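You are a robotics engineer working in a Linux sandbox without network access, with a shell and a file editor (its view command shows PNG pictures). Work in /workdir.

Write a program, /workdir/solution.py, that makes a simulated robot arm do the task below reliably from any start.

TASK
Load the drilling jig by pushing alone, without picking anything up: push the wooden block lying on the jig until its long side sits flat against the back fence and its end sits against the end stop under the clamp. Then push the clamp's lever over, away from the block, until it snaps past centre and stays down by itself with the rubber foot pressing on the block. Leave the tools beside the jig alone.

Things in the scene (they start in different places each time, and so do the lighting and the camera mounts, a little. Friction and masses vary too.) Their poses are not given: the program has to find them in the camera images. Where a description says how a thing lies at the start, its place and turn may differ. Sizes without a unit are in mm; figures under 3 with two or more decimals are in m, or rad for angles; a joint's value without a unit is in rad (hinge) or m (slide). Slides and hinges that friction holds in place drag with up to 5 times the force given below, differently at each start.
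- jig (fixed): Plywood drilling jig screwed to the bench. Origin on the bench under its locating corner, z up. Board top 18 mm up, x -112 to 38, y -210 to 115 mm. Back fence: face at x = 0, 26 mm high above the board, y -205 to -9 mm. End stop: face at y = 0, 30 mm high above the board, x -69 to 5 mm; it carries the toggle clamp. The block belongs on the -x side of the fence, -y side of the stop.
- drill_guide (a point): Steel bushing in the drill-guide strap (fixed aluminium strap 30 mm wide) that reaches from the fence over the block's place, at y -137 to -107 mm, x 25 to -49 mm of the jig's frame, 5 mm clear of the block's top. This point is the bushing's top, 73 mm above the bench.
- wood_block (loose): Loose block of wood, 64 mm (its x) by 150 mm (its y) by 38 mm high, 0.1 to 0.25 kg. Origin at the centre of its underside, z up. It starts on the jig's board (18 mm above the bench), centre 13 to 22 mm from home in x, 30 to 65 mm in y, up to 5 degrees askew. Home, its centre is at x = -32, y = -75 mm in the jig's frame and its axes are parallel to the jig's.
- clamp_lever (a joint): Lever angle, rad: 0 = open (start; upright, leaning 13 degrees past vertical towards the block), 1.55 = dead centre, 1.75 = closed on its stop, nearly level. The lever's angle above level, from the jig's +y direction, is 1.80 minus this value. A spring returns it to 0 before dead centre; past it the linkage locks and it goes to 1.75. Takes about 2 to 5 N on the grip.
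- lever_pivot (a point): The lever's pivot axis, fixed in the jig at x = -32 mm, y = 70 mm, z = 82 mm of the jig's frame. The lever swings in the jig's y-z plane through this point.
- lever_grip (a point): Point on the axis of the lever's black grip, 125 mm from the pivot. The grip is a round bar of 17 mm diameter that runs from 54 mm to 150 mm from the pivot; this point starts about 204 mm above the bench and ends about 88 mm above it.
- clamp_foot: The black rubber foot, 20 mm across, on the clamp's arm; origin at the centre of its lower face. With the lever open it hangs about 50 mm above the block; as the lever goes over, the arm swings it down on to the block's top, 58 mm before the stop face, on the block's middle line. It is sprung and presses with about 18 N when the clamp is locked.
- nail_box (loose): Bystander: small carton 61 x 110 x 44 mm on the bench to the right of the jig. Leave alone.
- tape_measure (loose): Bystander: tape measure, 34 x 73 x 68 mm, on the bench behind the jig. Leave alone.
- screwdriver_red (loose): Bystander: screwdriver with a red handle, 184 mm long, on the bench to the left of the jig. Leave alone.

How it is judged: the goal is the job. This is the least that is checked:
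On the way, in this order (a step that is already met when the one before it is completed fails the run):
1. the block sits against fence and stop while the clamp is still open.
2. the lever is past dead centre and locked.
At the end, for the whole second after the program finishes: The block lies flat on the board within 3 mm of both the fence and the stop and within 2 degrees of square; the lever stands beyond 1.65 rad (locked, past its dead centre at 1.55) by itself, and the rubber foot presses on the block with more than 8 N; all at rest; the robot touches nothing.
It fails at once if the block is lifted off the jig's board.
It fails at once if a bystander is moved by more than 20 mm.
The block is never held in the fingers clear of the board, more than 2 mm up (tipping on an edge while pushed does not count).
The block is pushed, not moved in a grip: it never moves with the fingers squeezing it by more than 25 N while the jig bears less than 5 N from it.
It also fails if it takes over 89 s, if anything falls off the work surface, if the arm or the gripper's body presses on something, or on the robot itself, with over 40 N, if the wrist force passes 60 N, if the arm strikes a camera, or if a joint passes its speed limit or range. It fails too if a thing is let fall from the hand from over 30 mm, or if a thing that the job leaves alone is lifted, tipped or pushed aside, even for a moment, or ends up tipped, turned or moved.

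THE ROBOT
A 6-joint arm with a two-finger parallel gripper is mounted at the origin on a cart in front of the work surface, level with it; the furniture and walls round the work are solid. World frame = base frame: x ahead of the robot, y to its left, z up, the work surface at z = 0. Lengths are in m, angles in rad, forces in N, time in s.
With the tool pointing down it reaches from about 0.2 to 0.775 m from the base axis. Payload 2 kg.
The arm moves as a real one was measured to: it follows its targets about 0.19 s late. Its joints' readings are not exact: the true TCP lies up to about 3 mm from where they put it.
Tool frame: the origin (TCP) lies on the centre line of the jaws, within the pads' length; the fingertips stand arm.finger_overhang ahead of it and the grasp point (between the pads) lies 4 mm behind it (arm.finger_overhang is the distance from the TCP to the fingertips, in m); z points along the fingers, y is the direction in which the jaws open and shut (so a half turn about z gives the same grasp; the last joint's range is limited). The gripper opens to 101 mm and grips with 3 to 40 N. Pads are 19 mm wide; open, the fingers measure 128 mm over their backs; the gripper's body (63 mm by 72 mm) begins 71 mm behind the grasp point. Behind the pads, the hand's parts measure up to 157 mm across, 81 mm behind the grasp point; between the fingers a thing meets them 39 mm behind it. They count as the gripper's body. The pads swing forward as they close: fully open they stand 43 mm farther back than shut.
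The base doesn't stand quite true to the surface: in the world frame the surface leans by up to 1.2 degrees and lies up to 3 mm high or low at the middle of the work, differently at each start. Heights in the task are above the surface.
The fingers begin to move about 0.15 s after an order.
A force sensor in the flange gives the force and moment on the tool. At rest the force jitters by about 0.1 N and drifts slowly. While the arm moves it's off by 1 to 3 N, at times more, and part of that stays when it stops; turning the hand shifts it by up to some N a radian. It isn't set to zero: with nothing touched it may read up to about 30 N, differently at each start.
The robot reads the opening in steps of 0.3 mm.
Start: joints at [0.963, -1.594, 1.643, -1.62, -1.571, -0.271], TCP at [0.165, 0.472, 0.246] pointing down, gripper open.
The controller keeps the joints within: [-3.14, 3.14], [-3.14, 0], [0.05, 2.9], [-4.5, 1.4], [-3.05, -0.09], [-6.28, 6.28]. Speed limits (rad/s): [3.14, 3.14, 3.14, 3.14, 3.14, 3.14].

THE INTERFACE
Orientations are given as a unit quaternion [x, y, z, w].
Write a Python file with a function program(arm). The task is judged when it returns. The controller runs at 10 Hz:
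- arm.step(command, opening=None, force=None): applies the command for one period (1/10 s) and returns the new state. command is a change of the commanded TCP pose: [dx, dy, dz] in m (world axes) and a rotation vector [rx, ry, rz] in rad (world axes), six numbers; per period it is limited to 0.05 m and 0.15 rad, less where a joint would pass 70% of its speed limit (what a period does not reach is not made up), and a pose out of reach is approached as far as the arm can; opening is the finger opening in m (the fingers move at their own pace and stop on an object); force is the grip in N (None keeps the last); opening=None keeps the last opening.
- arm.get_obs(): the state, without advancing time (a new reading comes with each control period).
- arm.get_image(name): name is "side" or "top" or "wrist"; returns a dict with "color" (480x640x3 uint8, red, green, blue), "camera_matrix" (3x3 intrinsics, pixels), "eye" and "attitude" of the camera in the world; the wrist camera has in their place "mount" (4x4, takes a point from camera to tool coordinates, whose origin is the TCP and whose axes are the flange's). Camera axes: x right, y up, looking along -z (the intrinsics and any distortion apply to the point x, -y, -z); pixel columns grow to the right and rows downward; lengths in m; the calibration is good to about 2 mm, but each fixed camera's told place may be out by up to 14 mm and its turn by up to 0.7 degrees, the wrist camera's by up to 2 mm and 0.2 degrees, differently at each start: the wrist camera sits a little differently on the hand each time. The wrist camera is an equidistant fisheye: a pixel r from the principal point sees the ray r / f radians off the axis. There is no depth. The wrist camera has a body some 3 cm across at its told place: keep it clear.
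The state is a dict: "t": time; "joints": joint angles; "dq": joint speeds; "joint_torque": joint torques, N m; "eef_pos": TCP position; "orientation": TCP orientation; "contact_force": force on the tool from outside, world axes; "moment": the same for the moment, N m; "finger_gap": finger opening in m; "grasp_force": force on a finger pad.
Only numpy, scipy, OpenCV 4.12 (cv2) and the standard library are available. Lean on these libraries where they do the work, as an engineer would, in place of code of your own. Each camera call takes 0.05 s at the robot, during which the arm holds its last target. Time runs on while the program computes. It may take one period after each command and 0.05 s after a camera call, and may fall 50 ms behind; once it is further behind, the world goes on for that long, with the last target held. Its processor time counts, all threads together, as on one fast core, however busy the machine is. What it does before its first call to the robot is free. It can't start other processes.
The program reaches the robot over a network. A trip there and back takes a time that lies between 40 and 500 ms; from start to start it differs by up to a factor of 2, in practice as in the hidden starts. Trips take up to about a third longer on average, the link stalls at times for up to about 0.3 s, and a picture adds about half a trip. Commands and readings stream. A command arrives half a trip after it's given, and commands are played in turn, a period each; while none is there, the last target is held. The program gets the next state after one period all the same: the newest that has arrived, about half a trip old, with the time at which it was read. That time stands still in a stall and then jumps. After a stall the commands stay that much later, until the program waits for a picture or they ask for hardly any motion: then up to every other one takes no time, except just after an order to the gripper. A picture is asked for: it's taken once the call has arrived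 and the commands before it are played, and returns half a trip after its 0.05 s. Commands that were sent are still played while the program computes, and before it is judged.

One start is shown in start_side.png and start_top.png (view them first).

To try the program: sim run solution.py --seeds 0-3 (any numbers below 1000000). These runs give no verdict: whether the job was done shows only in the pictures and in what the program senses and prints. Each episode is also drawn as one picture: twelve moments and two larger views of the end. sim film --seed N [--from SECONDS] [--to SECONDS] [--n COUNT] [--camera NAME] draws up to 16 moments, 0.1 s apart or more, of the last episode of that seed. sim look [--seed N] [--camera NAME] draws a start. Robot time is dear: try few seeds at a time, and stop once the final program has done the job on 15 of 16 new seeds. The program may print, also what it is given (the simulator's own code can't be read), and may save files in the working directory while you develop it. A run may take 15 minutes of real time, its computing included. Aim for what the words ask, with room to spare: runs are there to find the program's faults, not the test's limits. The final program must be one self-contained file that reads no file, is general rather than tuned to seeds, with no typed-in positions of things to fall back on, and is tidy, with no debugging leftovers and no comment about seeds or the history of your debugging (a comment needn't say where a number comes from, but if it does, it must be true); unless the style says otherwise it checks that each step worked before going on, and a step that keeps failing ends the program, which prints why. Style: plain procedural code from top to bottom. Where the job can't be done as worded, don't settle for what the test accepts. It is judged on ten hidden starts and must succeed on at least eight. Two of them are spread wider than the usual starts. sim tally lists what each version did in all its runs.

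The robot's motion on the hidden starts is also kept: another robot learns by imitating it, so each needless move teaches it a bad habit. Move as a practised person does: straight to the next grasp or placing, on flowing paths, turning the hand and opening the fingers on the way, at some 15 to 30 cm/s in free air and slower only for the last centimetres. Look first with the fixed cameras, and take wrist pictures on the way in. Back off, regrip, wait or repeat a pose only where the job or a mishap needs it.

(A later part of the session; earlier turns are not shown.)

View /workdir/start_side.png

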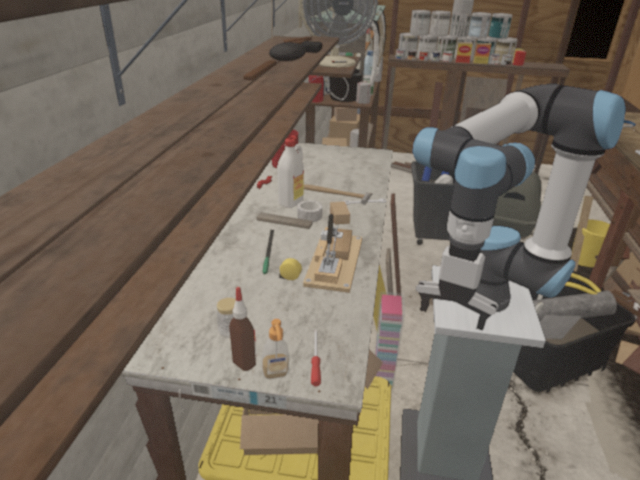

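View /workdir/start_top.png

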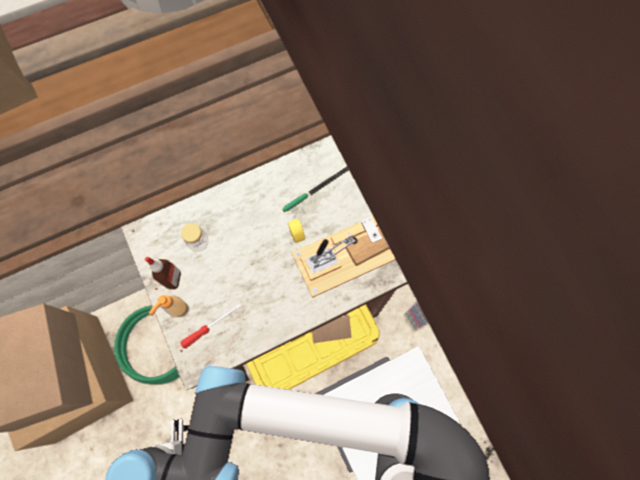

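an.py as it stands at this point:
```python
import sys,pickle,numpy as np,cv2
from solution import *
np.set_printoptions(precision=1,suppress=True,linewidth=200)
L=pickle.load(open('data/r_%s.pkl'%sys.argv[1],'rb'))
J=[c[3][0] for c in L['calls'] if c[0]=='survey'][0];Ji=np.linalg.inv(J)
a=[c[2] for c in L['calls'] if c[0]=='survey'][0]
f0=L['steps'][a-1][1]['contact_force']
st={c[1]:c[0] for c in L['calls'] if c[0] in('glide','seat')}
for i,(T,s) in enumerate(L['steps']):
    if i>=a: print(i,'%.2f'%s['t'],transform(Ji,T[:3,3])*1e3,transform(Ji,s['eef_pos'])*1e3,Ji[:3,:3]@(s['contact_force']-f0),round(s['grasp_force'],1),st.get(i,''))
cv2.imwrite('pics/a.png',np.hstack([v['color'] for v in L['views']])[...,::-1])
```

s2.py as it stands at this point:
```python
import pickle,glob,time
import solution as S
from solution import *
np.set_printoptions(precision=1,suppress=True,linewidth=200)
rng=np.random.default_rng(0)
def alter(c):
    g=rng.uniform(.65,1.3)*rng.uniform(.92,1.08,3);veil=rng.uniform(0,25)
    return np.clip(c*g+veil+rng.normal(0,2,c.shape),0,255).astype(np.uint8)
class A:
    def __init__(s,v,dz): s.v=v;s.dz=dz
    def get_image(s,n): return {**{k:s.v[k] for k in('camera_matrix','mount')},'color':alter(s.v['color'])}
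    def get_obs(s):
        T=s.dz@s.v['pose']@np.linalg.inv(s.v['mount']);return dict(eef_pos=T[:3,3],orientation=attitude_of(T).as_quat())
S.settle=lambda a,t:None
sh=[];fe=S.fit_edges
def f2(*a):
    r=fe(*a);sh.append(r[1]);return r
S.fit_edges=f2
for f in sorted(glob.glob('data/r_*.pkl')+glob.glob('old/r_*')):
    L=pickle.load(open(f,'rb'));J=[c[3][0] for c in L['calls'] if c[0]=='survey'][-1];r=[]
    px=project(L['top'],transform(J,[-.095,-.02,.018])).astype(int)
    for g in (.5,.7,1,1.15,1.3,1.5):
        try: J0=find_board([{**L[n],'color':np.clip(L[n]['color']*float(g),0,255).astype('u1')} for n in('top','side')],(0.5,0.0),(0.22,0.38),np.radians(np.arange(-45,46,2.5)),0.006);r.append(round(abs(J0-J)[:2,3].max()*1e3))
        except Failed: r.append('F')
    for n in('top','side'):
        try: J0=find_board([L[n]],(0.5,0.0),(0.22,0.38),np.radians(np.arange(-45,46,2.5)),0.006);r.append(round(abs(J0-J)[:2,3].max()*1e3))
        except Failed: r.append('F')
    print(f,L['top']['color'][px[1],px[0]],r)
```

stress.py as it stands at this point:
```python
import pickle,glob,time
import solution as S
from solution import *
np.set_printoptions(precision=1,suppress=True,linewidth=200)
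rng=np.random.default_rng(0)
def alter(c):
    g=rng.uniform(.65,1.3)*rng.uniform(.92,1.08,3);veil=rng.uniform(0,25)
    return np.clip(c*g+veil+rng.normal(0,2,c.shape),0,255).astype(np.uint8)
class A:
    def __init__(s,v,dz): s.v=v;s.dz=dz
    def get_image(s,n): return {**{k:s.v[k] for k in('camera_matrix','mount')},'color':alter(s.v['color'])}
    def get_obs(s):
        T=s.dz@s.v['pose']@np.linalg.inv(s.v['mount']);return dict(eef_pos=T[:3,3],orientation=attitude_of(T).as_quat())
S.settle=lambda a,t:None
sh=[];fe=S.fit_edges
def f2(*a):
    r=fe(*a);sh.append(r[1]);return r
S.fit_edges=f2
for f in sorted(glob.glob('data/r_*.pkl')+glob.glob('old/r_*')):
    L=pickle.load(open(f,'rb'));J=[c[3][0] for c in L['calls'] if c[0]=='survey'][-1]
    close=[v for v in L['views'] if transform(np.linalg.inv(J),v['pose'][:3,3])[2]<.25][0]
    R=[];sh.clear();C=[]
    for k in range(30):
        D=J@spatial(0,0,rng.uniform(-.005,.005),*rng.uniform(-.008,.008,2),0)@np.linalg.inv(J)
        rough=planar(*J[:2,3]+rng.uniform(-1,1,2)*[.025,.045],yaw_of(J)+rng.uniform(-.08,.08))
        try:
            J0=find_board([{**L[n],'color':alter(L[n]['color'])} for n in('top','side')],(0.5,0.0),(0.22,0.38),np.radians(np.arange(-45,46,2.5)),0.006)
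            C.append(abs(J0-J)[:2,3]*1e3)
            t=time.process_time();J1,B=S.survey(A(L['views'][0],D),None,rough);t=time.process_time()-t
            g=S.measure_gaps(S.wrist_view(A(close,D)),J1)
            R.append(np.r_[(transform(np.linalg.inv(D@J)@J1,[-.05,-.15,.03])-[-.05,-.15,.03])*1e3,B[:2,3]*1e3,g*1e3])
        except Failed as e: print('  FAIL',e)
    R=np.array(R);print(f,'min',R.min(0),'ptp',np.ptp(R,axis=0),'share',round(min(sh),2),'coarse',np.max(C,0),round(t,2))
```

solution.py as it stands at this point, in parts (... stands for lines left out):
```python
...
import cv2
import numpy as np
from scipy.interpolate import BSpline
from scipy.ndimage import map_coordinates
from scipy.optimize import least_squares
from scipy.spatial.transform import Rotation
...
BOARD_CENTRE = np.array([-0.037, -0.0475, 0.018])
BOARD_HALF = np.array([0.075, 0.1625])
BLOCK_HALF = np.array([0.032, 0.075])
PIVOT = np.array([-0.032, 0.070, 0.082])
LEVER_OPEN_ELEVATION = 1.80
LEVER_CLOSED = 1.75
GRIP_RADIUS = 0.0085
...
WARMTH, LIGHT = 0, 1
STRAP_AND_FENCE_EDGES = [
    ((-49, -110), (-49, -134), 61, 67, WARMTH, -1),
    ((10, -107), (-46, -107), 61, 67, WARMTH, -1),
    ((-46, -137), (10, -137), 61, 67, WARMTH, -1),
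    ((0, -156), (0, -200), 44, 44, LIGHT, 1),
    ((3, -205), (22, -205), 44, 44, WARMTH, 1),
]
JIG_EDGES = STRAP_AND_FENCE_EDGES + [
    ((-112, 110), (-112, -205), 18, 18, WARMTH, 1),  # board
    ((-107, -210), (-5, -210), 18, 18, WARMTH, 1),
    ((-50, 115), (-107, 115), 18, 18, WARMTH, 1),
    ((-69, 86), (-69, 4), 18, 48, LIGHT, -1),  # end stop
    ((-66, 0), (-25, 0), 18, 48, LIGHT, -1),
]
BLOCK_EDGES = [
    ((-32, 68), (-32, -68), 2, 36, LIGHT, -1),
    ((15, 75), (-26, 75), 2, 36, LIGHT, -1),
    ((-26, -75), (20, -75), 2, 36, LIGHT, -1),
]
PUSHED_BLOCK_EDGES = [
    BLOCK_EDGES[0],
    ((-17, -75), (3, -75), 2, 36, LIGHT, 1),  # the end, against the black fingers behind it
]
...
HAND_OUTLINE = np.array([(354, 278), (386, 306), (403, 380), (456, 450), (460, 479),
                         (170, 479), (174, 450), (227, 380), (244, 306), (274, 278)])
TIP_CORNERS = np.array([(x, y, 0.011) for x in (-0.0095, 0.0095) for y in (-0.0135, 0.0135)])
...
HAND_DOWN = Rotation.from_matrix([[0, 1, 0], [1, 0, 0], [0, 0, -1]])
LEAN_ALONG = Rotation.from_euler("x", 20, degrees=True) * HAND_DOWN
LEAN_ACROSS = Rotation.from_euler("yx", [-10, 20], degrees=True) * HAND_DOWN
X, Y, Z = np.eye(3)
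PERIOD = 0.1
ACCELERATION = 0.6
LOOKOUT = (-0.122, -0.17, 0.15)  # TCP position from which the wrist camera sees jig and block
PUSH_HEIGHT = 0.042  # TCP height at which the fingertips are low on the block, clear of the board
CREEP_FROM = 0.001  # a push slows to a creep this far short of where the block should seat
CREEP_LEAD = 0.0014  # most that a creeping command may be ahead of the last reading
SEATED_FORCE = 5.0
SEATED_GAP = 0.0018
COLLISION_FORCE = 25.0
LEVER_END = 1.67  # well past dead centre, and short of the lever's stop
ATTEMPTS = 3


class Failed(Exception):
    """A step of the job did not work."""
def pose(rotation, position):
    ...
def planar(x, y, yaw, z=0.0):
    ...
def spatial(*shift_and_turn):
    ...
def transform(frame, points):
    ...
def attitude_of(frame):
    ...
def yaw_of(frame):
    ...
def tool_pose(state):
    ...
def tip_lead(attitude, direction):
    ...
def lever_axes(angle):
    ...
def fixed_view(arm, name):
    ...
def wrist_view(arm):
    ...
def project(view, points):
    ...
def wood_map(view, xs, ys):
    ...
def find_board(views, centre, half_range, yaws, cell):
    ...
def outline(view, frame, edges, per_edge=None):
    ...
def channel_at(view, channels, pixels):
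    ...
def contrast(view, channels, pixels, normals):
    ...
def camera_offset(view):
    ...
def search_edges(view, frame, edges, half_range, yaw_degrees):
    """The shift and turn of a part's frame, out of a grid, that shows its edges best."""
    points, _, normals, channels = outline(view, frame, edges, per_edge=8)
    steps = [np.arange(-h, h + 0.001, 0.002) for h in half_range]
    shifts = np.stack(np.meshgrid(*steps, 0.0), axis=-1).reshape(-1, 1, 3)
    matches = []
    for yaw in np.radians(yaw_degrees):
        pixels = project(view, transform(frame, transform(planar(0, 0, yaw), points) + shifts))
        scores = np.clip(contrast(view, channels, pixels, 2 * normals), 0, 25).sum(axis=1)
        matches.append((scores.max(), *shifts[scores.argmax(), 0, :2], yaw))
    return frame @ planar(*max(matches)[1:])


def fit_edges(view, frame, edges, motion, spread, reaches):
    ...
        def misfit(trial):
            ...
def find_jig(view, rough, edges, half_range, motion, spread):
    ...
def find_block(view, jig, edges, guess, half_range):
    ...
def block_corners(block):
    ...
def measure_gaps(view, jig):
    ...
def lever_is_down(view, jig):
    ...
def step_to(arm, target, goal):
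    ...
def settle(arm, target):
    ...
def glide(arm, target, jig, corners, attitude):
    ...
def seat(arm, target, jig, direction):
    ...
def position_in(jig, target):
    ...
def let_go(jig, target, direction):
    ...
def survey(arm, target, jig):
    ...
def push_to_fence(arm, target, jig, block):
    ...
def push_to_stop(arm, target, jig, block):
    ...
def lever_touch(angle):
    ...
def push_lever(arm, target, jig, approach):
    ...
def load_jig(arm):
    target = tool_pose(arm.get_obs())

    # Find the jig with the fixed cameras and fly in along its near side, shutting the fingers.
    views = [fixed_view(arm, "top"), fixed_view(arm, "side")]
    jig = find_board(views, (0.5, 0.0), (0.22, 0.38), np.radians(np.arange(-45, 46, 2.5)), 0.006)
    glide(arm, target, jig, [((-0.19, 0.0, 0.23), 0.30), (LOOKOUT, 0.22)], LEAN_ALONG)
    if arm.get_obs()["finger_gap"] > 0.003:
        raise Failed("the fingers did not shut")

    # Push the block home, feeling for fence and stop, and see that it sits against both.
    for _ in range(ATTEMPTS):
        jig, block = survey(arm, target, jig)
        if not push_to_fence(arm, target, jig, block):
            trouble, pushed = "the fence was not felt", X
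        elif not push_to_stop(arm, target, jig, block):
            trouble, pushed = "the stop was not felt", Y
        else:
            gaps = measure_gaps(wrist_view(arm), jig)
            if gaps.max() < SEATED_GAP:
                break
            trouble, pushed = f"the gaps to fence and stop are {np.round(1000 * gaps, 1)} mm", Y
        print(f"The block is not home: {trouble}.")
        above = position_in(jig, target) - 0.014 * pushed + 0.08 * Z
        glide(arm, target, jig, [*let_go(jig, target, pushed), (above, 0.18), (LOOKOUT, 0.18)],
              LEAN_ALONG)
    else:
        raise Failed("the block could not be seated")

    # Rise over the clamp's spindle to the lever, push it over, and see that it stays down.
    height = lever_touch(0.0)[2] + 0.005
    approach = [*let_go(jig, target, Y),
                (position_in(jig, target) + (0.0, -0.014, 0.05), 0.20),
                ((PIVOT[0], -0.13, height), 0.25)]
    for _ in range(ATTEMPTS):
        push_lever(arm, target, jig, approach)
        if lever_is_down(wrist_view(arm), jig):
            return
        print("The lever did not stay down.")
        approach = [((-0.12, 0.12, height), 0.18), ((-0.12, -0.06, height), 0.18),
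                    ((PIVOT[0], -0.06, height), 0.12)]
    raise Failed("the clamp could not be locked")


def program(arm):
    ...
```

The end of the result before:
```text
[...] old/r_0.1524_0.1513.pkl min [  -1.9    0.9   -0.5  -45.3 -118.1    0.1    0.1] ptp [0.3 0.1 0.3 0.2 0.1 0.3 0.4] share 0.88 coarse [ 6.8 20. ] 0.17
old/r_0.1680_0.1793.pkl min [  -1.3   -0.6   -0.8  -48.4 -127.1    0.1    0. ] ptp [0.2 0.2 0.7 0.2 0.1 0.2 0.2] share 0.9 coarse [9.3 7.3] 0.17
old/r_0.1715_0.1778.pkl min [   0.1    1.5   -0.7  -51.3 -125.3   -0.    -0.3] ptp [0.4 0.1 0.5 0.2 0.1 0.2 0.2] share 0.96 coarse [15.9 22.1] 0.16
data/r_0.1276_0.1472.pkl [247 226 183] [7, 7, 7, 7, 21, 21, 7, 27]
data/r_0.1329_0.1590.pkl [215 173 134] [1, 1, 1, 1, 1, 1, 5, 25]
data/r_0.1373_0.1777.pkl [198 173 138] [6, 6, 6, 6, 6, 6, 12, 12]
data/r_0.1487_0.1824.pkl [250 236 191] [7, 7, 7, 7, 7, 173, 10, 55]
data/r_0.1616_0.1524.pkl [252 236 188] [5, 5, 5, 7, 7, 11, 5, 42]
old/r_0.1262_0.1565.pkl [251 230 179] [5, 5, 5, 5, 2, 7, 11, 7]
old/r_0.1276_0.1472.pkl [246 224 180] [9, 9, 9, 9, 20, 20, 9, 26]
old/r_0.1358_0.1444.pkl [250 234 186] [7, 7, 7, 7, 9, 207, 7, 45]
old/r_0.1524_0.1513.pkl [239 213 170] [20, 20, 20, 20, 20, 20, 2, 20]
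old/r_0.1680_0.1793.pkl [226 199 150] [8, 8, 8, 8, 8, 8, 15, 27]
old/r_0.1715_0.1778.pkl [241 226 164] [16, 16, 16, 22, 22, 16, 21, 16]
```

```bash
cd /workdir; sed '/^for f in sorted/,$d' stress.py > s2.py; cat >> s2.py <<'E'
for f in sorted(glob.glob('data/r_*.pkl')):
  L=pickle.load(open(f,'rb'));J=[c[3][0] for c in L['calls'] if c[0]=='survey'][-1]
  close=[v for v in L['views'] if transform(np.linalg.inv(J),v['pose'][:3,3])[2]<.25][0]
  for k in range(150):
    v=S.wrist_view(A(close,np.eye(4)));sh.clear()
    J2=S.find_jig(v,J@planar(*rng.uniform(-.002,.002,2),0,rng.uniform(-.001,.001)),STRAP_AND_FENCE_EDGES,(.004,.004),planar,(.01,.01,.01))
    B0=np.linalg.inv(J2)@S.search_edges(v,J2@planar(-.034,-.077,0,.018),PUSHED_BLOCK_EDGES,(.008,.008),range(-8,9,2))
    B=S.find_block(v,J2,PUSHED_BLOCK_EDGES,-BLOCK_HALF-.002,(.008,.008))
    if abs(B[:2,3]+BLOCK_HALF).max()>.0008 or abs(yaw_of(B))>.008: print(f,(J2-J)[:3,3]*1e3,B0[:2,3]*1e3,np.degrees(yaw_of(B0)).round(1),B[:2,3]*1e3,np.degrees(yaw_of(B)).round(2),np.array(sh),v['color'].mean((0,1)))
E
OMP_NUM_THREADS=1 python3 s2.py
```

```text
data/r_0.1373_0.1777.pkl [ 0.  -0.2 -0.7] [-32. -73.] -0.0 [-32.1 -73. ] -0.16 [1.  0.9] [152.3 148.5 136.5]
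data/r_0.1373_0.1777.pkl [ 0.  -0.2  0.1] [-32. -73.] 0.0 [-32. -73.] -0.17 [0.9 0.9] [130.  127.3 101.1]
data/r_0.1373_0.1777.pkl [ 0.4 -0.2  0.8] [-32. -73.] -0.0 [-32. -73.] -0.07 [0.8 0.9] [151.4 141.  134.3]
data/r_0.1373_0.1777.pkl [ 0.3 -0.1  0.7] [-32. -73.] -0.0 [-32. -73.] -0.05 [0.9 0.9] [137.5 127.7 109.9]
data/r_0.1616_0.1524.pkl [-1.3 -0.7 -1. ] [-32. -75.] 0.0 [-31.8 -75.2] -0.5 [0.9 1. ] [115.9 100.3  92. ]
```

```bash
cd /workdir; sed -i 's/2 \* normals), 0, 25)/2 * normals), 0, 35)/; s/COLLISION_FORCE = 25.0/COLLISION_FORCE = 30.0/; s/(0.5, 0.0), (0.22, 0.38)/(0.55, 0.0), (0.18, 0.38)/' solution.py; sed -i 's/(0.5,0.0),(0.22,0.38)/(0.55,0.0),(0.18,0.38)/' stress.py; OMP_NUM_THREADS=1 python3 stress.py; mv data/r_* old/; python3 mk.py; cp dev.py dev_lever.py; cat >> dev_lever.py <<'E'
_pl=push_lever;_ends=[1.25,1.67,1.67]
def push_lever(*a):
    global LEVER_END
    LEVER_END=_ends.pop(0);_pl(*a)
E
sim run dev_lever.py --seeds 10; sim film --seed 10 --from 11 --to 26 --n 16 --camera side; python3 an.py 0.1616_0.1524 | awk 'NR>22 && NR<90'
```

```text
data/r_0.1276_0.1472.pkl min [  -2.3   -1.6   -0.7  -53.4 -126.9   -0.3   -0.2] ptp [0.8 0.3 1.2 0.5 0.1 0.5 0.2] share 0.82 coarse [ 4.9 20.9] 0.17
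data/r_0.1329_0.1590.pkl min [  -1.1    0.6   -0.6  -51.5 -109.7   -0.     0. ] ptp [0.5 0.5 0.4 0.3 0.1 0.2 0.1] share 0.88 coarse [1.3 1.5] 0.16
data/r_0.1373_0.1777.pkl min [  -0.9    0.8   -1.   -46.  -126.7    0.2    0. ] ptp [0.5 0.3 0.9 0.2 0.1 0.2 0.2] share 0.8 coarse [ 4.5 11.7] 0.17
data/r_0.1487_0.1824.pkl min [  -2.1   -0.1   -0.5  -47.6 -108.3    0.4   -0.1] ptp [0.3 0.2 0.4 0.1 0.1 0.1 0.1] share 0.96 coarse [11.7  7.1] 0.16
data/r_0.1616_0.1524.pkl min [  -0.1    0.4   -0.1  -49.4 -135.6    0.1    0.1] ptp [0.4 0.2 0.7 0.2 0.1 0.2 0.1] share 0.86 coarse [9.4 8.2] 0.16
old/r_0.1262_0.1565.pkl min [  -1.1    0.4   -0.4  -53.6 -125.1    0.5    0.2] ptp [0.1 0.2 0.3 0.1 0.1 0.1 0.1] share 0.9 coarse [5.9 5.4] 0.17
old/r_0.1276_0.1472.pkl min [  -2.3   -1.6    0.3  -53.4 -126.8   -0.2   -0.1] ptp [0.3 0.3 0.7 0.2 0.1 0.4 0.2] share 0.83 coarse [ 7.5 13.6] 0.16
old/r_0.1358_0.1444.pkl min [  -1.9    1.5   -0.8  -48.8 -114.9    0.3   -0.2] ptp [0.2 0.1 0.4 0.  0.1 0.3 0.2] share 0.96 coarse [9.  6.7] 0.15
old/r_0.1524_0.1513.pkl min [  -1.9    0.9   -0.5  -45.3 -118.1    0.1    0.1] ptp [0.3 0.1 0.3 0.2 0.1 0.4 0.4] share 0.88 coarse [ 4.8 20. ] 0.17
old/r_0.1680_0.1793.pkl min [  -1.3   -0.6   -0.8  -48.4 -127.1    0.1    0. ] ptp [0.2 0.2 0.7 0.2 0.1 0.2 0.2] share 0.9 coarse [11.6  9.3] 0.15
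old/r_0.1715_0.1778.pkl min [   0.1    1.5   -0.7  -51.3 -125.3    0.    -0.3] ptp [0.3 0.1 0.5 0.2 0.1 0.2 0.1] share 0.96 coarse [13.9 22.1] 0.15
seed 10: ran (23.83 s, 0.15 s of it while the program computed)
  peaks (forces smoothed over 0.04 s; joint_speed as a share of its limit): {'wrist_N': 16.52, 'joint_speed': 0.46}
  printed:
    pic t 4.03 unsettled [-0.01  0.07  0.03]
     cam [0.2 1.2]
      share 0.86
     jig [ 447.88 -134.84   28.37] [ 0.82  1.57 -8.94]
      share 1.0
     block [ -49.33 -135.42] 3.51
    pic t 11.55 unsettled [-0.25 -1.17 -0.02]
      share 1.0
     jig [ 447.29 -135.61   28.37] [ 0.83  1.57 -8.76]
      share 1.0
     block [-31.95 -75.03] -0.25
     gaps [0.28 0.18]
    pic t 16.59 unsettled [ 0.02  0.   -0.01]
    The lever did not stay down.
    pic t 22.47 unsettled [ 0.06  0.01 -0.02]
    The block is home and the clamp is locked.
    tag 0.1616_0.1524
seed 10 drawn, picture: /workdir/pics/film_24_10.png
1 run
picture: /workdir/pics/part_0_10.png
55 6.49 [ -79.8 -135.4   42. ] [ -80.4 -135.4   42. ] [-2.   1.2  0.4] 0.5 
56 6.59 [ -79.4 -135.4   42. ] [ -80.3 -135.4   42. ] [-1.8  1.2  0.6] 0.5 
57 6.69 [ -79.  -135.4   42. ] [ -80.2 -135.3   42. ] [-1.8  1.   0.5] 0.5 
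58 6.79 [ -78.8 -135.4   42. ] [ -79.9 -135.4   42. ] [-2.   0.9  0.4] 0.5 
59 6.88 [ -78.5 -135.4   42. ] [ -79.5 -135.4   42. ] [-1.7  1.2  0.1] 0.5 
60 6.99 [ -78.1 -135.4   42. ] [ -79.2 -135.4   42. ] [-1.9  1.1  0.1] 0.5 
61 7.09 [ -77.8 -135.4   42. ] [ -79.  -135.3   42. ] [-3.9  0.8  1.8] 1.5 
62 7.19 [ -77.6 -135.4   42. ] [ -78.8 -135.3   41.9] [-6.7  0.6  4.2] 3.0 
63 7.28 [ -80.4 -135.4   42. ] [ -78.7 -135.3   41.9] [-10.    0.2   7.5] 4.6 glide
64 7.38 [ -87.8 -137.1   42. ] [ -78.5 -135.3   41.9] [-13.4   0.5  10.9] 6.3 
65 7.49 [ -89.9 -146.9   42. ] [ -78.9 -135.4   41.9] [-6.4  0.7  4.9] 2.9 
66 7.58 [ -90.8 -157.8   42. ] [ -81.1 -135.7   42. ] [-0.7  0.8 -1.1] 0.0 
67 7.69 [ -91.3 -169.4   42. ] [ -85.6 -138.9   42. ] [ 0.4  0.4 -0.6] 0.0 
68 7.78 [ -91.5 -181.9   42. ] [ -88.2 -145.4   42. ] [-0.3  1.4 -0.8] 0.0 
69 7.88 [ -91.5 -195.3   42. ] [ -89.8 -154.9   42. ] [-1.5 -0.1 -0.3] 0.0 
70 7.99 [ -90.6 -209.6   42. ] [ -90.7 -166.9   42. ] [-0.1 -0.5 -0.6] 0.0 
71 8.09 [ -87.7 -224.4   42. ] [ -91.1 -179.    42.1] [-0.7  1.7 -0.6] 0.0 
72 8.19 [ -81.1 -237.9   42. ] [ -91.  -192.1   42.1] [-1.6  1.4 -1. ] 0.0 
73 8.29 [ -69.1 -244.9   42. ] [ -89.9 -206.1   42.1] [-1.1  0.6 -0.1] 0.0 
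74 8.38 [ -57.1 -244.8   42. ] [ -87.3 -219.    42.2] [-1.   0.8 -1. ] 0.0 
75 8.49 [ -47.4 -243.1   42. ] [ -80.6 -232.4   42.3] [-0.8 -0.4 -1. ] 0.0 
76 8.59 [ -40.9 -238.9   42. ] [ -71.1 -240.1   42.3] [-1.3 -0.3  0.9] 0.0 
77 8.69 [ -40.  -232.7   42. ] [ -60.6 -242.9   42.2] [-1.5  0.1 -0.3] 0.0 
78 8.79 [ -39.9 -226.9   42. ] [ -51.2 -242.3   42.1] [-0.8 -0.8 -1.5] 0.0 
79 8.89 [ -39.9 -221.4   42. ] [ -44.8 -238.9   42. ] [-1.3 -0.2 -0.7] 0.0 
80 8.99 [ -39.8 -216.1   42. ] [ -41.8 -233.9   42. ] [-0.8  0.4 -0.6] 0.0 
81 9.08 [ -39.7 -210.9   42. ] [ -40.6 -228.9   42. ] [-0.6 -0.4 -0.3] 0.0 
82 9.19 [ -39.6 -205.7   42. ] [ -40.1 -223.    42. ] [-1.1 -0.2 -0.9] 0.2 
83 9.29 [ -39.6 -200.7   42. ] [ -39.9 -217.7   42. ] [-1.1 -0.7 -1.9] 0.3 
84 9.38 [ -39.5 -195.7   42. ] [ -39.8 -212.8   42. ] [-1.  -1.1 -1.3] 0.2 
85 9.48 [ -39.4 -190.8   42. ] [ -39.7 -207.7   42. ] [-0.7 -1.4 -1.7] 0.2 
86 9.59 [ -39.3 -185.9   42. ] [ -39.6 -202.2   42. ] [-1.2 -0.6 -1. ] 0.2 
87 9.69 [ -39.3 -181.    42. ] [ -39.5 -197.1   42. ] [-1.6 -0.6 -0.4] 0.2 
88 9.79 [ -39.2 -176.1   42. ] [ -39.5 -192.2   42. ] [-1.5 -1.  -0.7] 0.3 
89 9.89 [ -39.1 -171.3   42. ] [ -39.4 -187.3   42. ] [-1.8 -0.4 -0.8] 0.3 
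90 9.99 [ -39.  -166.4   42. ] [ -39.3 -182.4   42. ] [-2.  -0.8 -1. ] 0.3 
91 10.09 [ -39.  -163.7   42. ] [ -39.3 -177.5   42. ] [-2.3 -0.9 -1. ] 0.3 
92 10.19 [ -39.  -163.7   42. ] [ -39.2 -172.7   42. ] [-1.4 -0.6 -0.5] 0.3 seat
93 10.28 [ -39.  -163.7   42. ] [ -39.1 -168.7   42. ] [-1.6 -0.1 -0.4] 0.3 
94 10.39 [ -39.  -163.7   42. ] [ -39.1 -165.5   42. ] [-1.2  0.3 -0.4] 0.3 
95 10.49 [ -39.  -163.7   42. ] [ -39.1 -164.4   42. ] [-1.4 -0.2 -1.2] 0.3 
96 10.58 [ -39.  -163.3   42. ] [ -39.1 -164.    42. ] [-1.5 -0.4 -1.3] 0.3 
97 10.69 [ -39.  -162.9   42. ] [ -39.1 -163.8   42. ] [-1.8 -0.5 -1.2] 0.3 
98 10.78 [ -39.  -162.5   42. ] [ -39.1 -163.7   42. ] [-1.3 -0.7 -0.5] 0.3 
99 10.89 [ -39.  -162.3   42. ] [ -39.1 -163.4   42. ] [-1.7 -0.8 -0.3] 0.3 
100 10.99 [ -39. -162.   42.] [ -39.1 -163.1   42. ] [-1.8 -1.4 -0. ] 0.7 
101 11.09 [ -39.  -161.7   42. ] [ -39.1 -163.    42. ] [-2.4 -3.1 -0.1] 1.5 
102 11.18 [ -39.  -161.6   42. ] [ -39.1 -162.9   42. ] [-2.4 -4.6 -0.3] 2.2 
103 11.29 [ -39.  -161.5   42. ] [ -39.1 -162.8   42. ] [-2.6 -6.4 -0.5] 3.1 
104 11.66 [ -39.  -164.4   42. ] [ -39.1 -162.7   42. ] [-2.7 -9.  -0.6] 4.4 glide
105 11.76 [ -39.  -172.4   43.6] [ -39.1 -162.7   42. ] [-2.8 -8.9 -0.6] 4.4 
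106 11.85 [ -39.  -175.    54.4] [ -39.1 -163.    42. ] [-2.5 -3.9 -0.8] 1.8 
107 11.96 [ -39.  -175.4   68. ] [ -39.  -165.8   42.5] [-0.1  0.4 -1.1] 0.0 
108 12.05 [ -38.7 -173.5   84.2] [ -39.1 -169.9   45.6] [-0.4  0.8 -1.7] 0.0 
109 12.16 [ -38.  -169.1  102.1] [ -39.  -173.3   54.7] [ 0.2 -0.3 -1. ] 0.0 
110 12.26 [ -37.1 -163.   121.2] [ -38.8 -174.1   67.1] [-0.7 -0.4 -1.1] 0.0 
111 12.36 [ -35.9 -155.5  141.3] [ -38.4 -172.7   82.3] [ 0.5 -0.7 -1.2] 0.0 
112 12.46 [ -34.7 -146.3  161.6] [ -37.6 -169.1   99.5] [-1.7 -0.4 -0.7] 0.0 
113 12.56 [ -33.5 -132.8  180.2] [ -36.7 -163.6  118.1] [-1.8 -0.8 -0.7] 0.0 
114 12.66 [ -32.6 -114.3  194. ] [ -35.5 -156.4  137.7] [-0.3 -0.4 -1.3] 0.0 
115 12.76 [-32.1 -92.7 200.8] [ -34.2 -146.8  157.3] [-0.4 -0.5  0.3] 0.0 
116 12.86 [-32.  -71.  201.7] [ -33.1 -133.4  175. ] [-0.7 -0.7 -0.1] 0.0 
117 12.96 [-32.  -50.6 200.9] [ -32.1 -116.   188.5] [-0.1 -0.5  1.3] 0.0 
118 12.96 [-32.  -31.8 200.2] [ -32.1 -116.   188.5] [-0.1 -0.5  1.3] 0.0 
119 13.15 [-32.  -14.9 199.6] [-31.5 -77.  199.4] [-0.8  0.6 -0.6] 0.0 
120 13.25 [-32.   -0.4 199.4] [-31.7 -61.  200.5] [-0.4  0.5 -1. ] 0.0 
121 13.35 [-32.   11.3 199.5] [-31.7 -47.4 200.5] [-0.5 -0.3 -0.4] 0.0
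```

View /workdir/pics/part_0_10.png

```bash
cd /workdir; cat solution.py; awk 'length>100' solution.py
```

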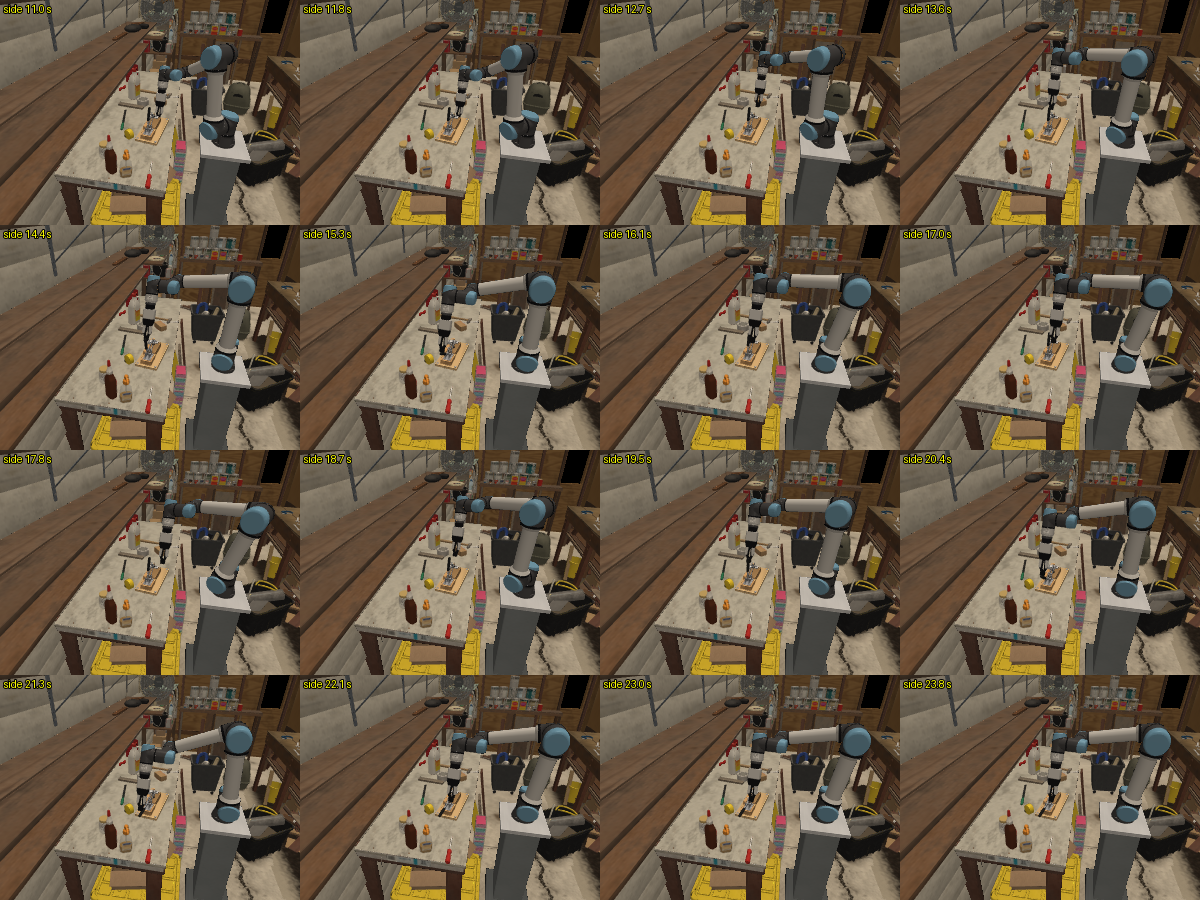

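```text
"""Load the drilling jig: push the block to the fence and the stop, then close the toggle clamp.

The fixed cameras place the jig roughly, and one wrist picture on the way in places jig and
block exactly. The shut fingers do all the pushing. Paths are laid out in the jig's frame.
"""
import cv2
import numpy as np
from scipy.interpolate import BSpline
from scipy.ndimage import map_coordinates
from scipy.optimize import least_squares
from scipy.spatial.transform import Rotation

cv2.setNumThreads(1)

# The jig, in its own frame (m, rad).
BOARD_CENTRE = np.array([-0.037, -0.0475, 0.018])
BOARD_HALF = np.array([0.075, 0.1625])
BLOCK_HALF = np.array([0.032, 0.075])
PIVOT = np.array([-0.032, 0.070, 0.082])
LEVER_OPEN_ELEVATION = 1.80
LEVER_CLOSED = 1.75
GRIP_RADIUS = 0.0085

# Edges to look for: start and end (x, y in mm, anticlockwise round the part), the height of the
# outline when the face below it is seen and when it is not, the image channel that shows the
# edge, and whether that channel is higher (1) or lower (-1) on the part than beside it.
WARMTH, LIGHT = 0, 1
STRAP_AND_FENCE_EDGES = [
    ((-49, -110), (-49, -134), 61, 67, WARMTH, -1),
    ((10, -107), (-46, -107), 61, 67, WARMTH, -1),
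    ((-46, -137), (10, -137), 61, 67, WARMTH, -1),
    ((0, -156), (0, -200), 44, 44, LIGHT, 1),
    ((3, -205), (22, -205), 44, 44, WARMTH, 1),
]
JIG_EDGES = STRAP_AND_FENCE_EDGES + [
    ((-112, 110), (-112, -205), 18, 18, WARMTH, 1),  # board
    ((-107, -210), (-5, -210), 18, 18, WARMTH, 1),
    ((-50, 115), (-107, 115), 18, 18, WARMTH, 1),
    ((-69, 86), (-69, 4), 18, 48, LIGHT, -1),  # end stop
    ((-66, 0), (-25, 0), 18, 48, LIGHT, -1),
]
BLOCK_EDGES = [
    ((-32, 68), (-32, -68), 2, 36, LIGHT, -1),
    ((15, 75), (-26, 75), 2, 36, LIGHT, -1),
    ((-26, -75), (20, -75), 2, 36, LIGHT, -1),
]
PUSHED_BLOCK_EDGES = [
    BLOCK_EDGES[0],
    ((-17, -75), (3, -75), 2, 36, LIGHT, 1),  # the end, against the black fingers behind it
]

# The shut hand: its outline in the wrist picture behind the fingertip, and the fingertip's
# corners in the tool frame.
HAND_OUTLINE = np.array([(354, 278), (386, 306), (403, 380), (456, 450), (460, 479),
                         (170, 479), (174, 450), (227, 380), (244, 306), (274, 278)])
TIP_CORNERS = np.array([(x, y, 0.011) for x in (-0.0095, 0.0095) for y in (-0.0135, 0.0135)])

# Hand attitudes in the jig's frame. The camera is on the lever's side, away from the shelf, and
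# the hand leans back from the way it pushes, so that only the fingertips touch.
HAND_DOWN = Rotation.from_matrix([[0, 1, 0], [1, 0, 0], [0, 0, -1]])
LEAN_ALONG = Rotation.from_euler("x", 20, degrees=True) * HAND_DOWN
LEAN_ACROSS = Rotation.from_euler("yx", [-10, 20], degrees=True) * HAND_DOWN

X, Y, Z = np.eye(3)
PERIOD = 0.1
ACCELERATION = 0.6
LOOKOUT = (-0.122, -0.17, 0.15)  # TCP position from which the wrist camera sees jig and block
PUSH_HEIGHT = 0.042  # TCP height at which the fingertips are low on the block, clear of the board
CREEP_FROM = 0.001  # a push slows to a creep this far short of where the block should seat
CREEP_LEAD = 0.0014  # most that a creeping command may be ahead of the last reading
SEATED_FORCE = 5.0
SEATED_GAP = 0.0018
COLLISION_FORCE = 30.0
LEVER_END = 1.67  # well past dead centre, and short of the lever's stop
ATTEMPTS = 3


class Failed(Exception):
    """A step of the job did not work."""


# ---------------------------------------------------------------- geometry

def pose(rotation, position):
    matrix = np.eye(4)
    matrix[:3, :3] = rotation.as_matrix()
    matrix[:3, 3] = position
    return matrix


def planar(x, y, yaw, z=0.0):
    return pose(Rotation.from_euler("z", yaw), [x, y, z])


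def spatial(*shift_and_turn):
    return pose(Rotation.from_rotvec(shift_and_turn[3:]), shift_and_turn[:3])


def transform(frame, points):
    return np.asarray(points) @ frame[:3, :3].T + frame[:3, 3]


def attitude_of(frame):
    return Rotation.from_matrix(frame[:3, :3])


def yaw_of(frame):
    return np.arctan2(frame[1, 0], frame[0, 0])


def tool_pose(state):
    return pose(Rotation.from_quat(state["orientation"]), state["eef_pos"])


def tip_lead(attitude, direction):
    """How far the fingertip stands ahead of the TCP in a direction."""
    return (attitude.apply(TIP_CORNERS) @ direction).max()


def lever_axes(angle):
    """Unit vectors along the lever and in the direction in which it closes."""
    elevation = LEVER_OPEN_ELEVATION - angle
    c, s = np.cos(elevation), np.sin(elevation)
    return c * Y + s * Z, s * Y - c * Z


# ---------------------------------------------------------------- vision

def fixed_view(arm, name):
    view = dict(arm.get_image(name))
    view["pose"] = pose(Rotation.from_quat(view["attitude"]), view["eye"])
    return view


def wrist_view(arm):
    view = dict(arm.get_image("wrist"))
    view["pose"] = tool_pose(arm.get_obs()) @ view["mount"]
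    rgb = cv2.GaussianBlur(view["color"].astype(np.float32), (0, 0), 0.8)
    view["channels"] = np.stack([rgb[..., 0] - rgb[..., 2], rgb.mean(axis=2)])
    hand = cv2.fillPoly(np.zeros(rgb.shape[:2], np.uint8), [HAND_OUTLINE], 1)
    view["channels"][:, hand > 0] = np.nan
    return view


def project(view, points):
    """Pixels of world points, for the pinhole cameras and the wrist's fisheye."""
    local = transform(np.linalg.inv(view["pose"]), points) * [1, -1, -1]
    if "mount" in view:
        radius = np.maximum(np.hypot(local[..., 0], local[..., 1]), 1e-9)
        scale = np.arctan2(radius, local[..., 2]) / radius
    else:
        scale = 1 / local[..., 2]
    intrinsics = view["camera_matrix"]
    return local[..., :2] * scale[..., None] * np.diag(intrinsics)[:2] + intrinsics[:2, 2]


def wood_map(view, xs, ys):
    """Plan at the board's height: 1 on wood, -1 on the grey bench, 0 where the view is blocked."""
    grid = np.stack(np.meshgrid(xs, ys, BOARD_CENTRE[2], indexing="ij"), axis=-1)[:, :, 0]
    pixels = project(view, grid).astype(np.float32)
    rgb = cv2.remap(view["color"], pixels, None, cv2.INTER_LINEAR).astype(np.float32)
    lit = rgb.max(axis=2) > 0.45 * np.percentile(view["color"][::4, ::4], 95)
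    if not lit.any():
        return np.zeros(lit.shape, np.float32)
    warmth = (rgb[..., 0] - rgb[..., 2]) / (rgb[..., 0] + rgb[..., 2] + 1)
    bench = np.percentile(warmth[lit], 30)
    return (np.clip((warmth - bench - 0.06) / 0.03, -1, 1) * lit).astype(np.float32)


def find_board(views, centre, half_range, yaws, cell):
    """Rough pose of the jig: the best match of the board's rectangle to the wood seen."""
    rim = 0.025
    n = int((np.linalg.norm(BOARD_HALF) + 1.5 * rim) / cell)
    xs, ys = (c + cell * np.arange(-n - int(h / cell), n + int(h / cell) + 1)
              for c, h in zip(centre, half_range))
    wood = sum(wood_map(view, xs, ys) for view in views)
    u, v = np.meshgrid(*[cell * np.arange(-n, n + 1)] * 2, indexing="ij")
    matches = []
    for yaw in yaws:
        c, s = np.cos(yaw), np.sin(yaw)
        outside = np.maximum(abs(c * u + s * v) - BOARD_HALF[0], abs(c * v - s * u) - BOARD_HALF[1])
        weight = np.where(abs(outside) < rim, 1.0, 0.3 * (outside < 0))
        template = (np.clip(-outside / cell, -1, 1) * weight).astype(np.float32)
        _, score, _, (column, row) = cv2.minMaxLoc(cv2.matchTemplate(wood, template, cv2.TM_CCORR))
        matches.append((score / abs(template).sum(), xs[row + n], ys[column + n], yaw))
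    score, x, y, yaw = max(matches)
    if score < 0.3:
        raise Failed("the jig's board is not to be seen")
    return planar(x, y, yaw) @ planar(*-BOARD_CENTRE[:2], 0.0)


def outline(view, frame, edges, per_edge=None):
    """Points along a part's edges, with their pixels, rising directions and channels."""
    eye = transform(np.linalg.inv(frame), view["pose"][:3, 3])
    rows = []
    for start, end, z_face_seen, z_face_hidden, channel, sign in edges:
        start, end = np.array(start) / 1000, np.array(end) / 1000
        length = np.linalg.norm(end - start)
        dx, dy = (end - start) / length
        z = z_face_seen if (eye[:2] - start) @ [dy, -dx] > 0 else z_face_hidden
        rows += [(x, y, z / 1000, sign * dx, sign * dy, 0.0, channel)
                 for x, y in np.linspace(start, end, per_edge or int(length / 0.003) + 1)]
    rows = np.array(rows)
    points, directions, channels = rows[:, :3], rows[:, 3:6], rows[:, 6]
    pixels = project(view, transform(frame, points))
    tangents = project(view, transform(frame, points + 0.001 * directions)) - pixels
    normals = tangents[:, ::-1] * [1, -1] / np.linalg.norm(tangents, axis=1, keepdims=True)
    return points, pixels, normals, channels


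def channel_at(view, channels, pixels):
    """Channel values at pixels; NaN on the hand and outside the picture."""
    where = [np.broadcast_to(channels, pixels.shape[:-1]), pixels[..., 1], pixels[..., 0]]
    return map_coordinates(view["channels"], where, order=1, cval=np.nan)


def contrast(view, channels, pixels, normals):
    return np.nan_to_num(channel_at(view, channels, pixels + normals)
                         - channel_at(view, channels, pixels - normals))


def camera_offset(view):
    """The wrist camera's shift from its told place, from where it sees the black fingertip."""
    x, y, z = TIP_CORNERS.max(axis=0)
    along = np.linspace(0.2, 0.8, 8)
    points = np.array([p for a in along for side in (-1, 1)
                       for p in ((x, side * a * y, z), (x, side * y, z - 0.02 * a))])
    normals = np.array([n for _ in along for side in (-1, 1) for n in ((0, -1), (side, 0))])
    bare = {**view, "pose": view["mount"], "channels": np.log(view["color"].mean(axis=2) + 20)[None]}
    steps = np.arange(-0.003, 0.0031, 0.0002)
    shifts = np.stack(np.meshgrid(steps, steps, 0.0), axis=-1).reshape(-1, 1, 3)
    pixels = project(bare, points - shifts @ view["mount"][:3, :3].T)
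    best = contrast(bare, 0, pixels, 2 * normals).sum(axis=1).argmax()
    return pose(Rotation.identity(), shifts[best, 0])


def search_edges(view, frame, edges, half_range, yaw_degrees):
    """The shift and turn of a part's frame, out of a grid, that shows its edges best."""
    points, _, normals, channels = outline(view, frame, edges, per_edge=8)
    steps = [np.arange(-h, h + 0.001, 0.002) for h in half_range]
    shifts = np.stack(np.meshgrid(*steps, 0.0), axis=-1).reshape(-1, 1, 3)
    matches = []
    for yaw in np.radians(yaw_degrees):
        pixels = project(view, transform(frame, transform(planar(0, 0, yaw), points) + shifts))
        scores = np.clip(contrast(view, channels, pixels, 2 * normals), 0, 35).sum(axis=1)
        matches.append((scores.max(), *shifts[scores.argmax(), 0, :2], yaw))
    return frame @ planar(*max(matches)[1:])


def fit_edges(view, frame, edges, motion, spread, reaches):
    """Move a part's frame until its edges lie on the picture's; also give the share that do.

    `motion` turns parameters into a move of the frame, `spread` is their expected size, and
    `reaches` says how many pixels away an edge is looked for in each round.
    """
    change = np.zeros(len(spread))
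    for reach in reaches:
        points, pixels, normals, channels = outline(view, frame @ motion(*change), edges)
        visible = np.isfinite(channel_at(view, channels, pixels)).sum()
        offsets = np.arange(-reach, reach + 0.1, 0.25)
        strength = contrast(view, channels, pixels + offsets[:, None, None] * normals, normals)
        peak = offsets[strength.argmax(axis=0)]
        found = (strength.max(axis=0) > 5) & (abs(peak) < reach)
        points, targets = points[found], (pixels + peak[:, None] * normals)[found]

        def misfit(trial):
            apart = project(view, transform(frame @ motion(*trial), points)) - targets
            return np.r_[(apart * normals[found]).sum(axis=1), trial / spread]

        fit = least_squares(misfit, change, x_scale=spread, loss="cauchy", f_scale=reach / 4,
                            max_nfev=6)
        change = fit.x
    return frame @ motion(*change), (abs(fit.fun[:len(points)]) < 1).sum() / max(visible, 30)


def find_jig(view, rough, edges, half_range, motion, spread):
    """Exact pose of the jig, searched for round a rough one."""
    jig = search_edges(view, rough, edges, half_range, (-1, 0, 1))
    jig, share = fit_edges(view, jig, edges, motion, spread, (8, 5, 3, 2))
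    if share < 0.6:
        raise Failed(f"only {share:.0%} of the jig's edges match the wrist picture")
    return jig


def find_block(view, jig, edges, guess, half_range):
    """Pose of the block in the jig's frame, searched for round a guess."""
    block = jig @ planar(*guess, 0.0, BOARD_CENTRE[2])
    block = search_edges(view, block, edges, half_range, range(-8, 9, 2))
    block, share = fit_edges(view, block, edges, planar, (0.01, 0.01, 0.1), (4, 2, 2))
    if share < 0.6:
        raise Failed(f"only {share:.0%} of the block's edges match the wrist picture")
    return np.linalg.inv(jig) @ block


def block_corners(block):
    return transform(block, [(*BLOCK_HALF * (i, j), 0.0) for i in (-1, 1) for j in (-1, 1)])


def measure_gaps(view, jig):
    """The widest gaps to the fence and to the stop, with the fingers still on the block's end."""
    jig = find_jig(view, jig, STRAP_AND_FENCE_EDGES, (0.004, 0.004), planar, (0.01, 0.01, 0.01))
    block = find_block(view, jig, PUSHED_BLOCK_EDGES, -BLOCK_HALF - 0.002, (0.008, 0.008))
    return -np.sort(block_corners(block)[:, :2], axis=0)[2]


def lever_is_down(view, jig):
    """Whether the black grip shows, dark against the bench, where the closed lever lies."""
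    axis = PIVOT + np.linspace(0.07, 0.14, 15)[:, None] * lever_axes(LEVER_CLOSED)[0]
    grip, beside = (np.median(channel_at(view, LIGHT, project(view, transform(jig, points))))
                    for points in (axis, axis + 0.022 * X))
    return grip < 0.7 * beside


# ---------------------------------------------------------------- motion

def step_to(arm, target, goal):
    """Command one period's move, with the fingers shut. `target` tracks the commanded pose."""
    turn = attitude_of(goal) * attitude_of(target).inv()
    command = np.r_[goal[:3, 3] - target[:3, 3], turn.as_rotvec()]
    target[:] = goal
    return arm.step(command, opening=0.0, force=40.0)


def settle(arm, target):
    """Let the lagging arm catch up, so that a wrist picture goes with the pose that is read."""
    for _ in range(15):
        if abs(step_to(arm, target, target)["dq"]).max() < 0.05:
            return
    raise Failed("the arm does not come to rest")


def glide(arm, target, jig, corners, attitude):
    """Follow a polygon of (point, speed) in the jig's frame with its corners rounded off.

    The hand turns to `attitude` over the first part of the way. It backs up and the program ends
    if it runs into something.
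    """
    start = np.linalg.inv(jig) @ target
    nodes = np.array([(*p, v) for p, v in [(start[:3, 3], corners[0][1]), *corners]])
    degree = min(2, len(nodes) - 1)
    knots = np.r_[[0] * degree, np.linspace(0, 1, len(nodes) - degree + 1), [1] * degree]
    curve = BSpline(knots, nodes, degree)(np.linspace(0, 1, 300))
    points, speed = curve[:, :3], curve[:, 3]
    pieces = np.linalg.norm(np.diff(points, axis=0), axis=1)
    way = np.r_[0, np.cumsum(pieces)]
    speed[[0, -1]] = 0.0
    speed = np.sqrt((speed ** 2 + 2 * ACCELERATION * abs(way[:, None] - way)).min(axis=1))
    times = np.r_[0, np.cumsum(2 * pieces / (speed[1:] + speed[:-1]))]
    turn = (attitude * attitude_of(start).inv()).as_rotvec()
    count = int(np.ceil(max(times[-1], np.linalg.norm(turn) / 0.5) / PERIOD))

    unloaded = arm.get_obs()["contact_force"]
    passed = [target.copy()]
    for share in np.arange(1, count + 1) / count:
        position = [np.interp(share * times[-1], times, points[:, i]) for i in range(3)]
        turned = np.sin(min(share / 0.8, 1.0) * np.pi / 2) ** 2
        rotation = Rotation.from_rotvec(turned * turn) * attitude_of(start)
        state = step_to(arm, target, jig @ pose(rotation, position))
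        passed.append(target.copy())
        if np.linalg.norm(state["contact_force"] - unloaded) > COLLISION_FORCE:
            for earlier in passed[:-12:-1]:
                step_to(arm, target, earlier)
            raise Failed("the hand ran into something")


def seat(arm, target, jig, direction):
    """Creep on from the end of a push until the jig pushes back through the block.

    The contact is stiff and the readings come late, so the command never gets far ahead of them.
    """
    direction = attitude_of(jig).apply(direction)
    state = arm.get_obs()
    sliding = state["contact_force"]
    limit = target[:3, 3] @ direction + CREEP_FROM + 0.005
    for _ in range(60):
        ahead = (target[:3, 3] - state["eef_pos"]) @ direction
        goal = target.copy()
        goal[:3, 3] += np.clip(CREEP_LEAD - ahead, 0.0, 0.0004) * direction
        state = step_to(arm, target, goal)
        if (sliding - state["contact_force"]) @ direction > SEATED_FORCE:
            return True
        if target[:3, 3] @ direction > limit:
            break
    return False


def position_in(jig, target):
    return transform(np.linalg.inv(jig), target[:3, 3])


def let_go(jig, target, direction):
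    """Path corners that leave the block straight back, since rubbing along it would drag it."""
    return [(position_in(jig, target) - distance * direction, 0.10) for distance in (0.003, 0.014)]


# ---------------------------------------------------------------- the job

def survey(arm, target, jig):
    """Measure jig and block from the lookout, given the jig's rough pose."""
    settle(arm, target)
    view = wrist_view(arm)
    view["pose"] = view["pose"] @ camera_offset(view)
    jig = find_board([view], transform(jig, BOARD_CENTRE)[:2], (0.05, 0.06),
                     yaw_of(jig) + np.radians(np.arange(-7.5, 8, 1.5)), 0.004)
    jig = find_jig(view, jig, JIG_EDGES, (0.008, 0.03),
                   spatial, (0.02, 0.02, 0.005, 0.008, 0.008, 0.05))
    block = find_block(view, jig, BLOCK_EDGES, (-0.05, -0.12), (0.022, 0.052))
    return jig, block


def push_to_fence(arm, target, jig, block):
    """Come down beside the block and push the middle of its long side."""
    lead = tip_lead(LEAN_ACROSS, X)
    y = min(block[1, 3], -0.095)  # the hand stays clear of the clamp's foot
    touch = block_corners(block)[:, 0].min() - lead
    seated = -2 * BLOCK_HALF[0] - lead
    glide(arm, target, jig, [((touch - 0.015, y, (LOOKOUT[2] + PUSH_HEIGHT) / 2), 0.18),
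                             ((touch - 0.015, y, PUSH_HEIGHT), 0.08),
                             ((touch - CREEP_FROM, y, PUSH_HEIGHT), 0.04),
                             ((seated - CREEP_FROM, y, PUSH_HEIGHT), 0.03)], LEAN_ACROSS)
    return seat(arm, target, jig, X)


def push_to_stop(arm, target, jig, block):
    """Go round the block's corner and push its end along the fence.

    Pushing off centre, away from the fence, keeps the block's far end on the fence; a slight slant
    towards the fence does the same for its near end.
    """
    lead = tip_lead(LEAN_ALONG, Y)
    beside = position_in(jig, target)[0] - 0.014
    touch = block[1, 3] - BLOCK_HALF[1] - lead
    seated = -2 * BLOCK_HALF[1] - lead
    line = -BLOCK_HALF[0] - 0.008
    glide(arm, target, jig, [*let_go(jig, target, X),
                             ((beside, touch - 0.022, PUSH_HEIGHT), 0.18),
                             ((line, touch - 0.022, PUSH_HEIGHT), 0.08),
                             ((line, touch - 0.003, PUSH_HEIGHT), 0.05),
                             ((line + 0.001, seated - CREEP_FROM, PUSH_HEIGHT), 0.05)], LEAN_ALONG)
    return seat(arm, target, jig, Y)


def lever_touch(angle):
    """TCP position at which the fingertip touches the grip with the lever at an angle."""
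    along, closing = lever_axes(angle)
    return PIVOT + 0.125 * along - (GRIP_RADIUS + tip_lead(LEAN_ALONG, closing)) * closing


def push_lever(arm, target, jig, approach):
    """Follow the approach, sweep the lever along its arc, and lift off to one side of it."""
    sweep = [(lever_touch(angle), 0.14 if 0.1 < angle < 1.4 else 0.07)
             for angle in np.linspace(0.0, LEVER_END, 12)]
    glide(arm, target, jig, [*approach, (lever_touch(0.0) - 0.04 * Y, 0.18), *sweep], LEAN_ALONG)
    step_to(arm, target, target)  # the lagging arm finishes the stroke
    end = lever_touch(LEVER_END)
    glide(arm, target, jig, [(end + 0.04 * Z, 0.15), (end + (-0.06, -0.02, 0.07), 0.18)], LEAN_ALONG)
    settle(arm, target)


def load_jig(arm):
    target = tool_pose(arm.get_obs())

    # Find the jig with the fixed cameras and fly in along its near side, shutting the fingers.
    views = [fixed_view(arm, "top"), fixed_view(arm, "side")]
    jig = find_board(views, (0.55, 0.0), (0.18, 0.38), np.radians(np.arange(-45, 46, 2.5)), 0.006)
    glide(arm, target, jig, [((-0.19, 0.0, 0.23), 0.30), (LOOKOUT, 0.22)], LEAN_ALONG)
    if arm.get_obs()["finger_gap"] > 0.003:
        raise Failed("the fingers did not shut")

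    # Push the block home, feeling for fence and stop, and see that it sits against both.
    for _ in range(ATTEMPTS):
        jig, block = survey(arm, target, jig)
        if not push_to_fence(arm, target, jig, block):
            trouble, pushed = "the fence was not felt", X
        elif not push_to_stop(arm, target, jig, block):
            trouble, pushed = "the stop was not felt", Y
        else:
            gaps = measure_gaps(wrist_view(arm), jig)
            if gaps.max() < SEATED_GAP:
                break
            trouble, pushed = f"the gaps to fence and stop are {np.round(1000 * gaps, 1)} mm", Y
        print(f"The block is not home: {trouble}.")
        above = position_in(jig, target) - 0.014 * pushed + 0.08 * Z
        glide(arm, target, jig, [*let_go(jig, target, pushed), (above, 0.18), (LOOKOUT, 0.18)],
              LEAN_ALONG)
    else:
        raise Failed("the block could not be seated")

    # Rise over the clamp's spindle to the lever, push it over, and see that it stays down.
    height = lever_touch(0.0)[2] + 0.005
    approach = [*let_go(jig, target, Y),
                (position_in(jig, target) + (0.0, -0.014, 0.05), 0.20),
                ((PIVOT[0], -0.13, height), 0.25)]
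    for _ in range(ATTEMPTS):
        push_lever(arm, target, jig, approach)
        if lever_is_down(wrist_view(arm), jig):
            return
        print("The lever did not stay down.")
        approach = [((-0.12, 0.12, height), 0.18), ((-0.12, -0.06, height), 0.18),
                    ((PIVOT[0], -0.06, height), 0.12)]
    raise Failed("the clamp could not be locked")


def program(arm):
    try:
        load_jig(arm)
        print("The block is home and the clamp is locked.")
    except Failed as reason:
        print(f"Stopped: {reason}.")
    bare = {**view, "pose": view["mount"], "channels": np.log(view["color"].mean(axis=2) + 20)[None]}
    glide(arm, target, jig, [(end + 0.04 * Z, 0.15), (end + (-0.06, -0.02, 0.07), 0.18)], LEAN_ALONG)
```

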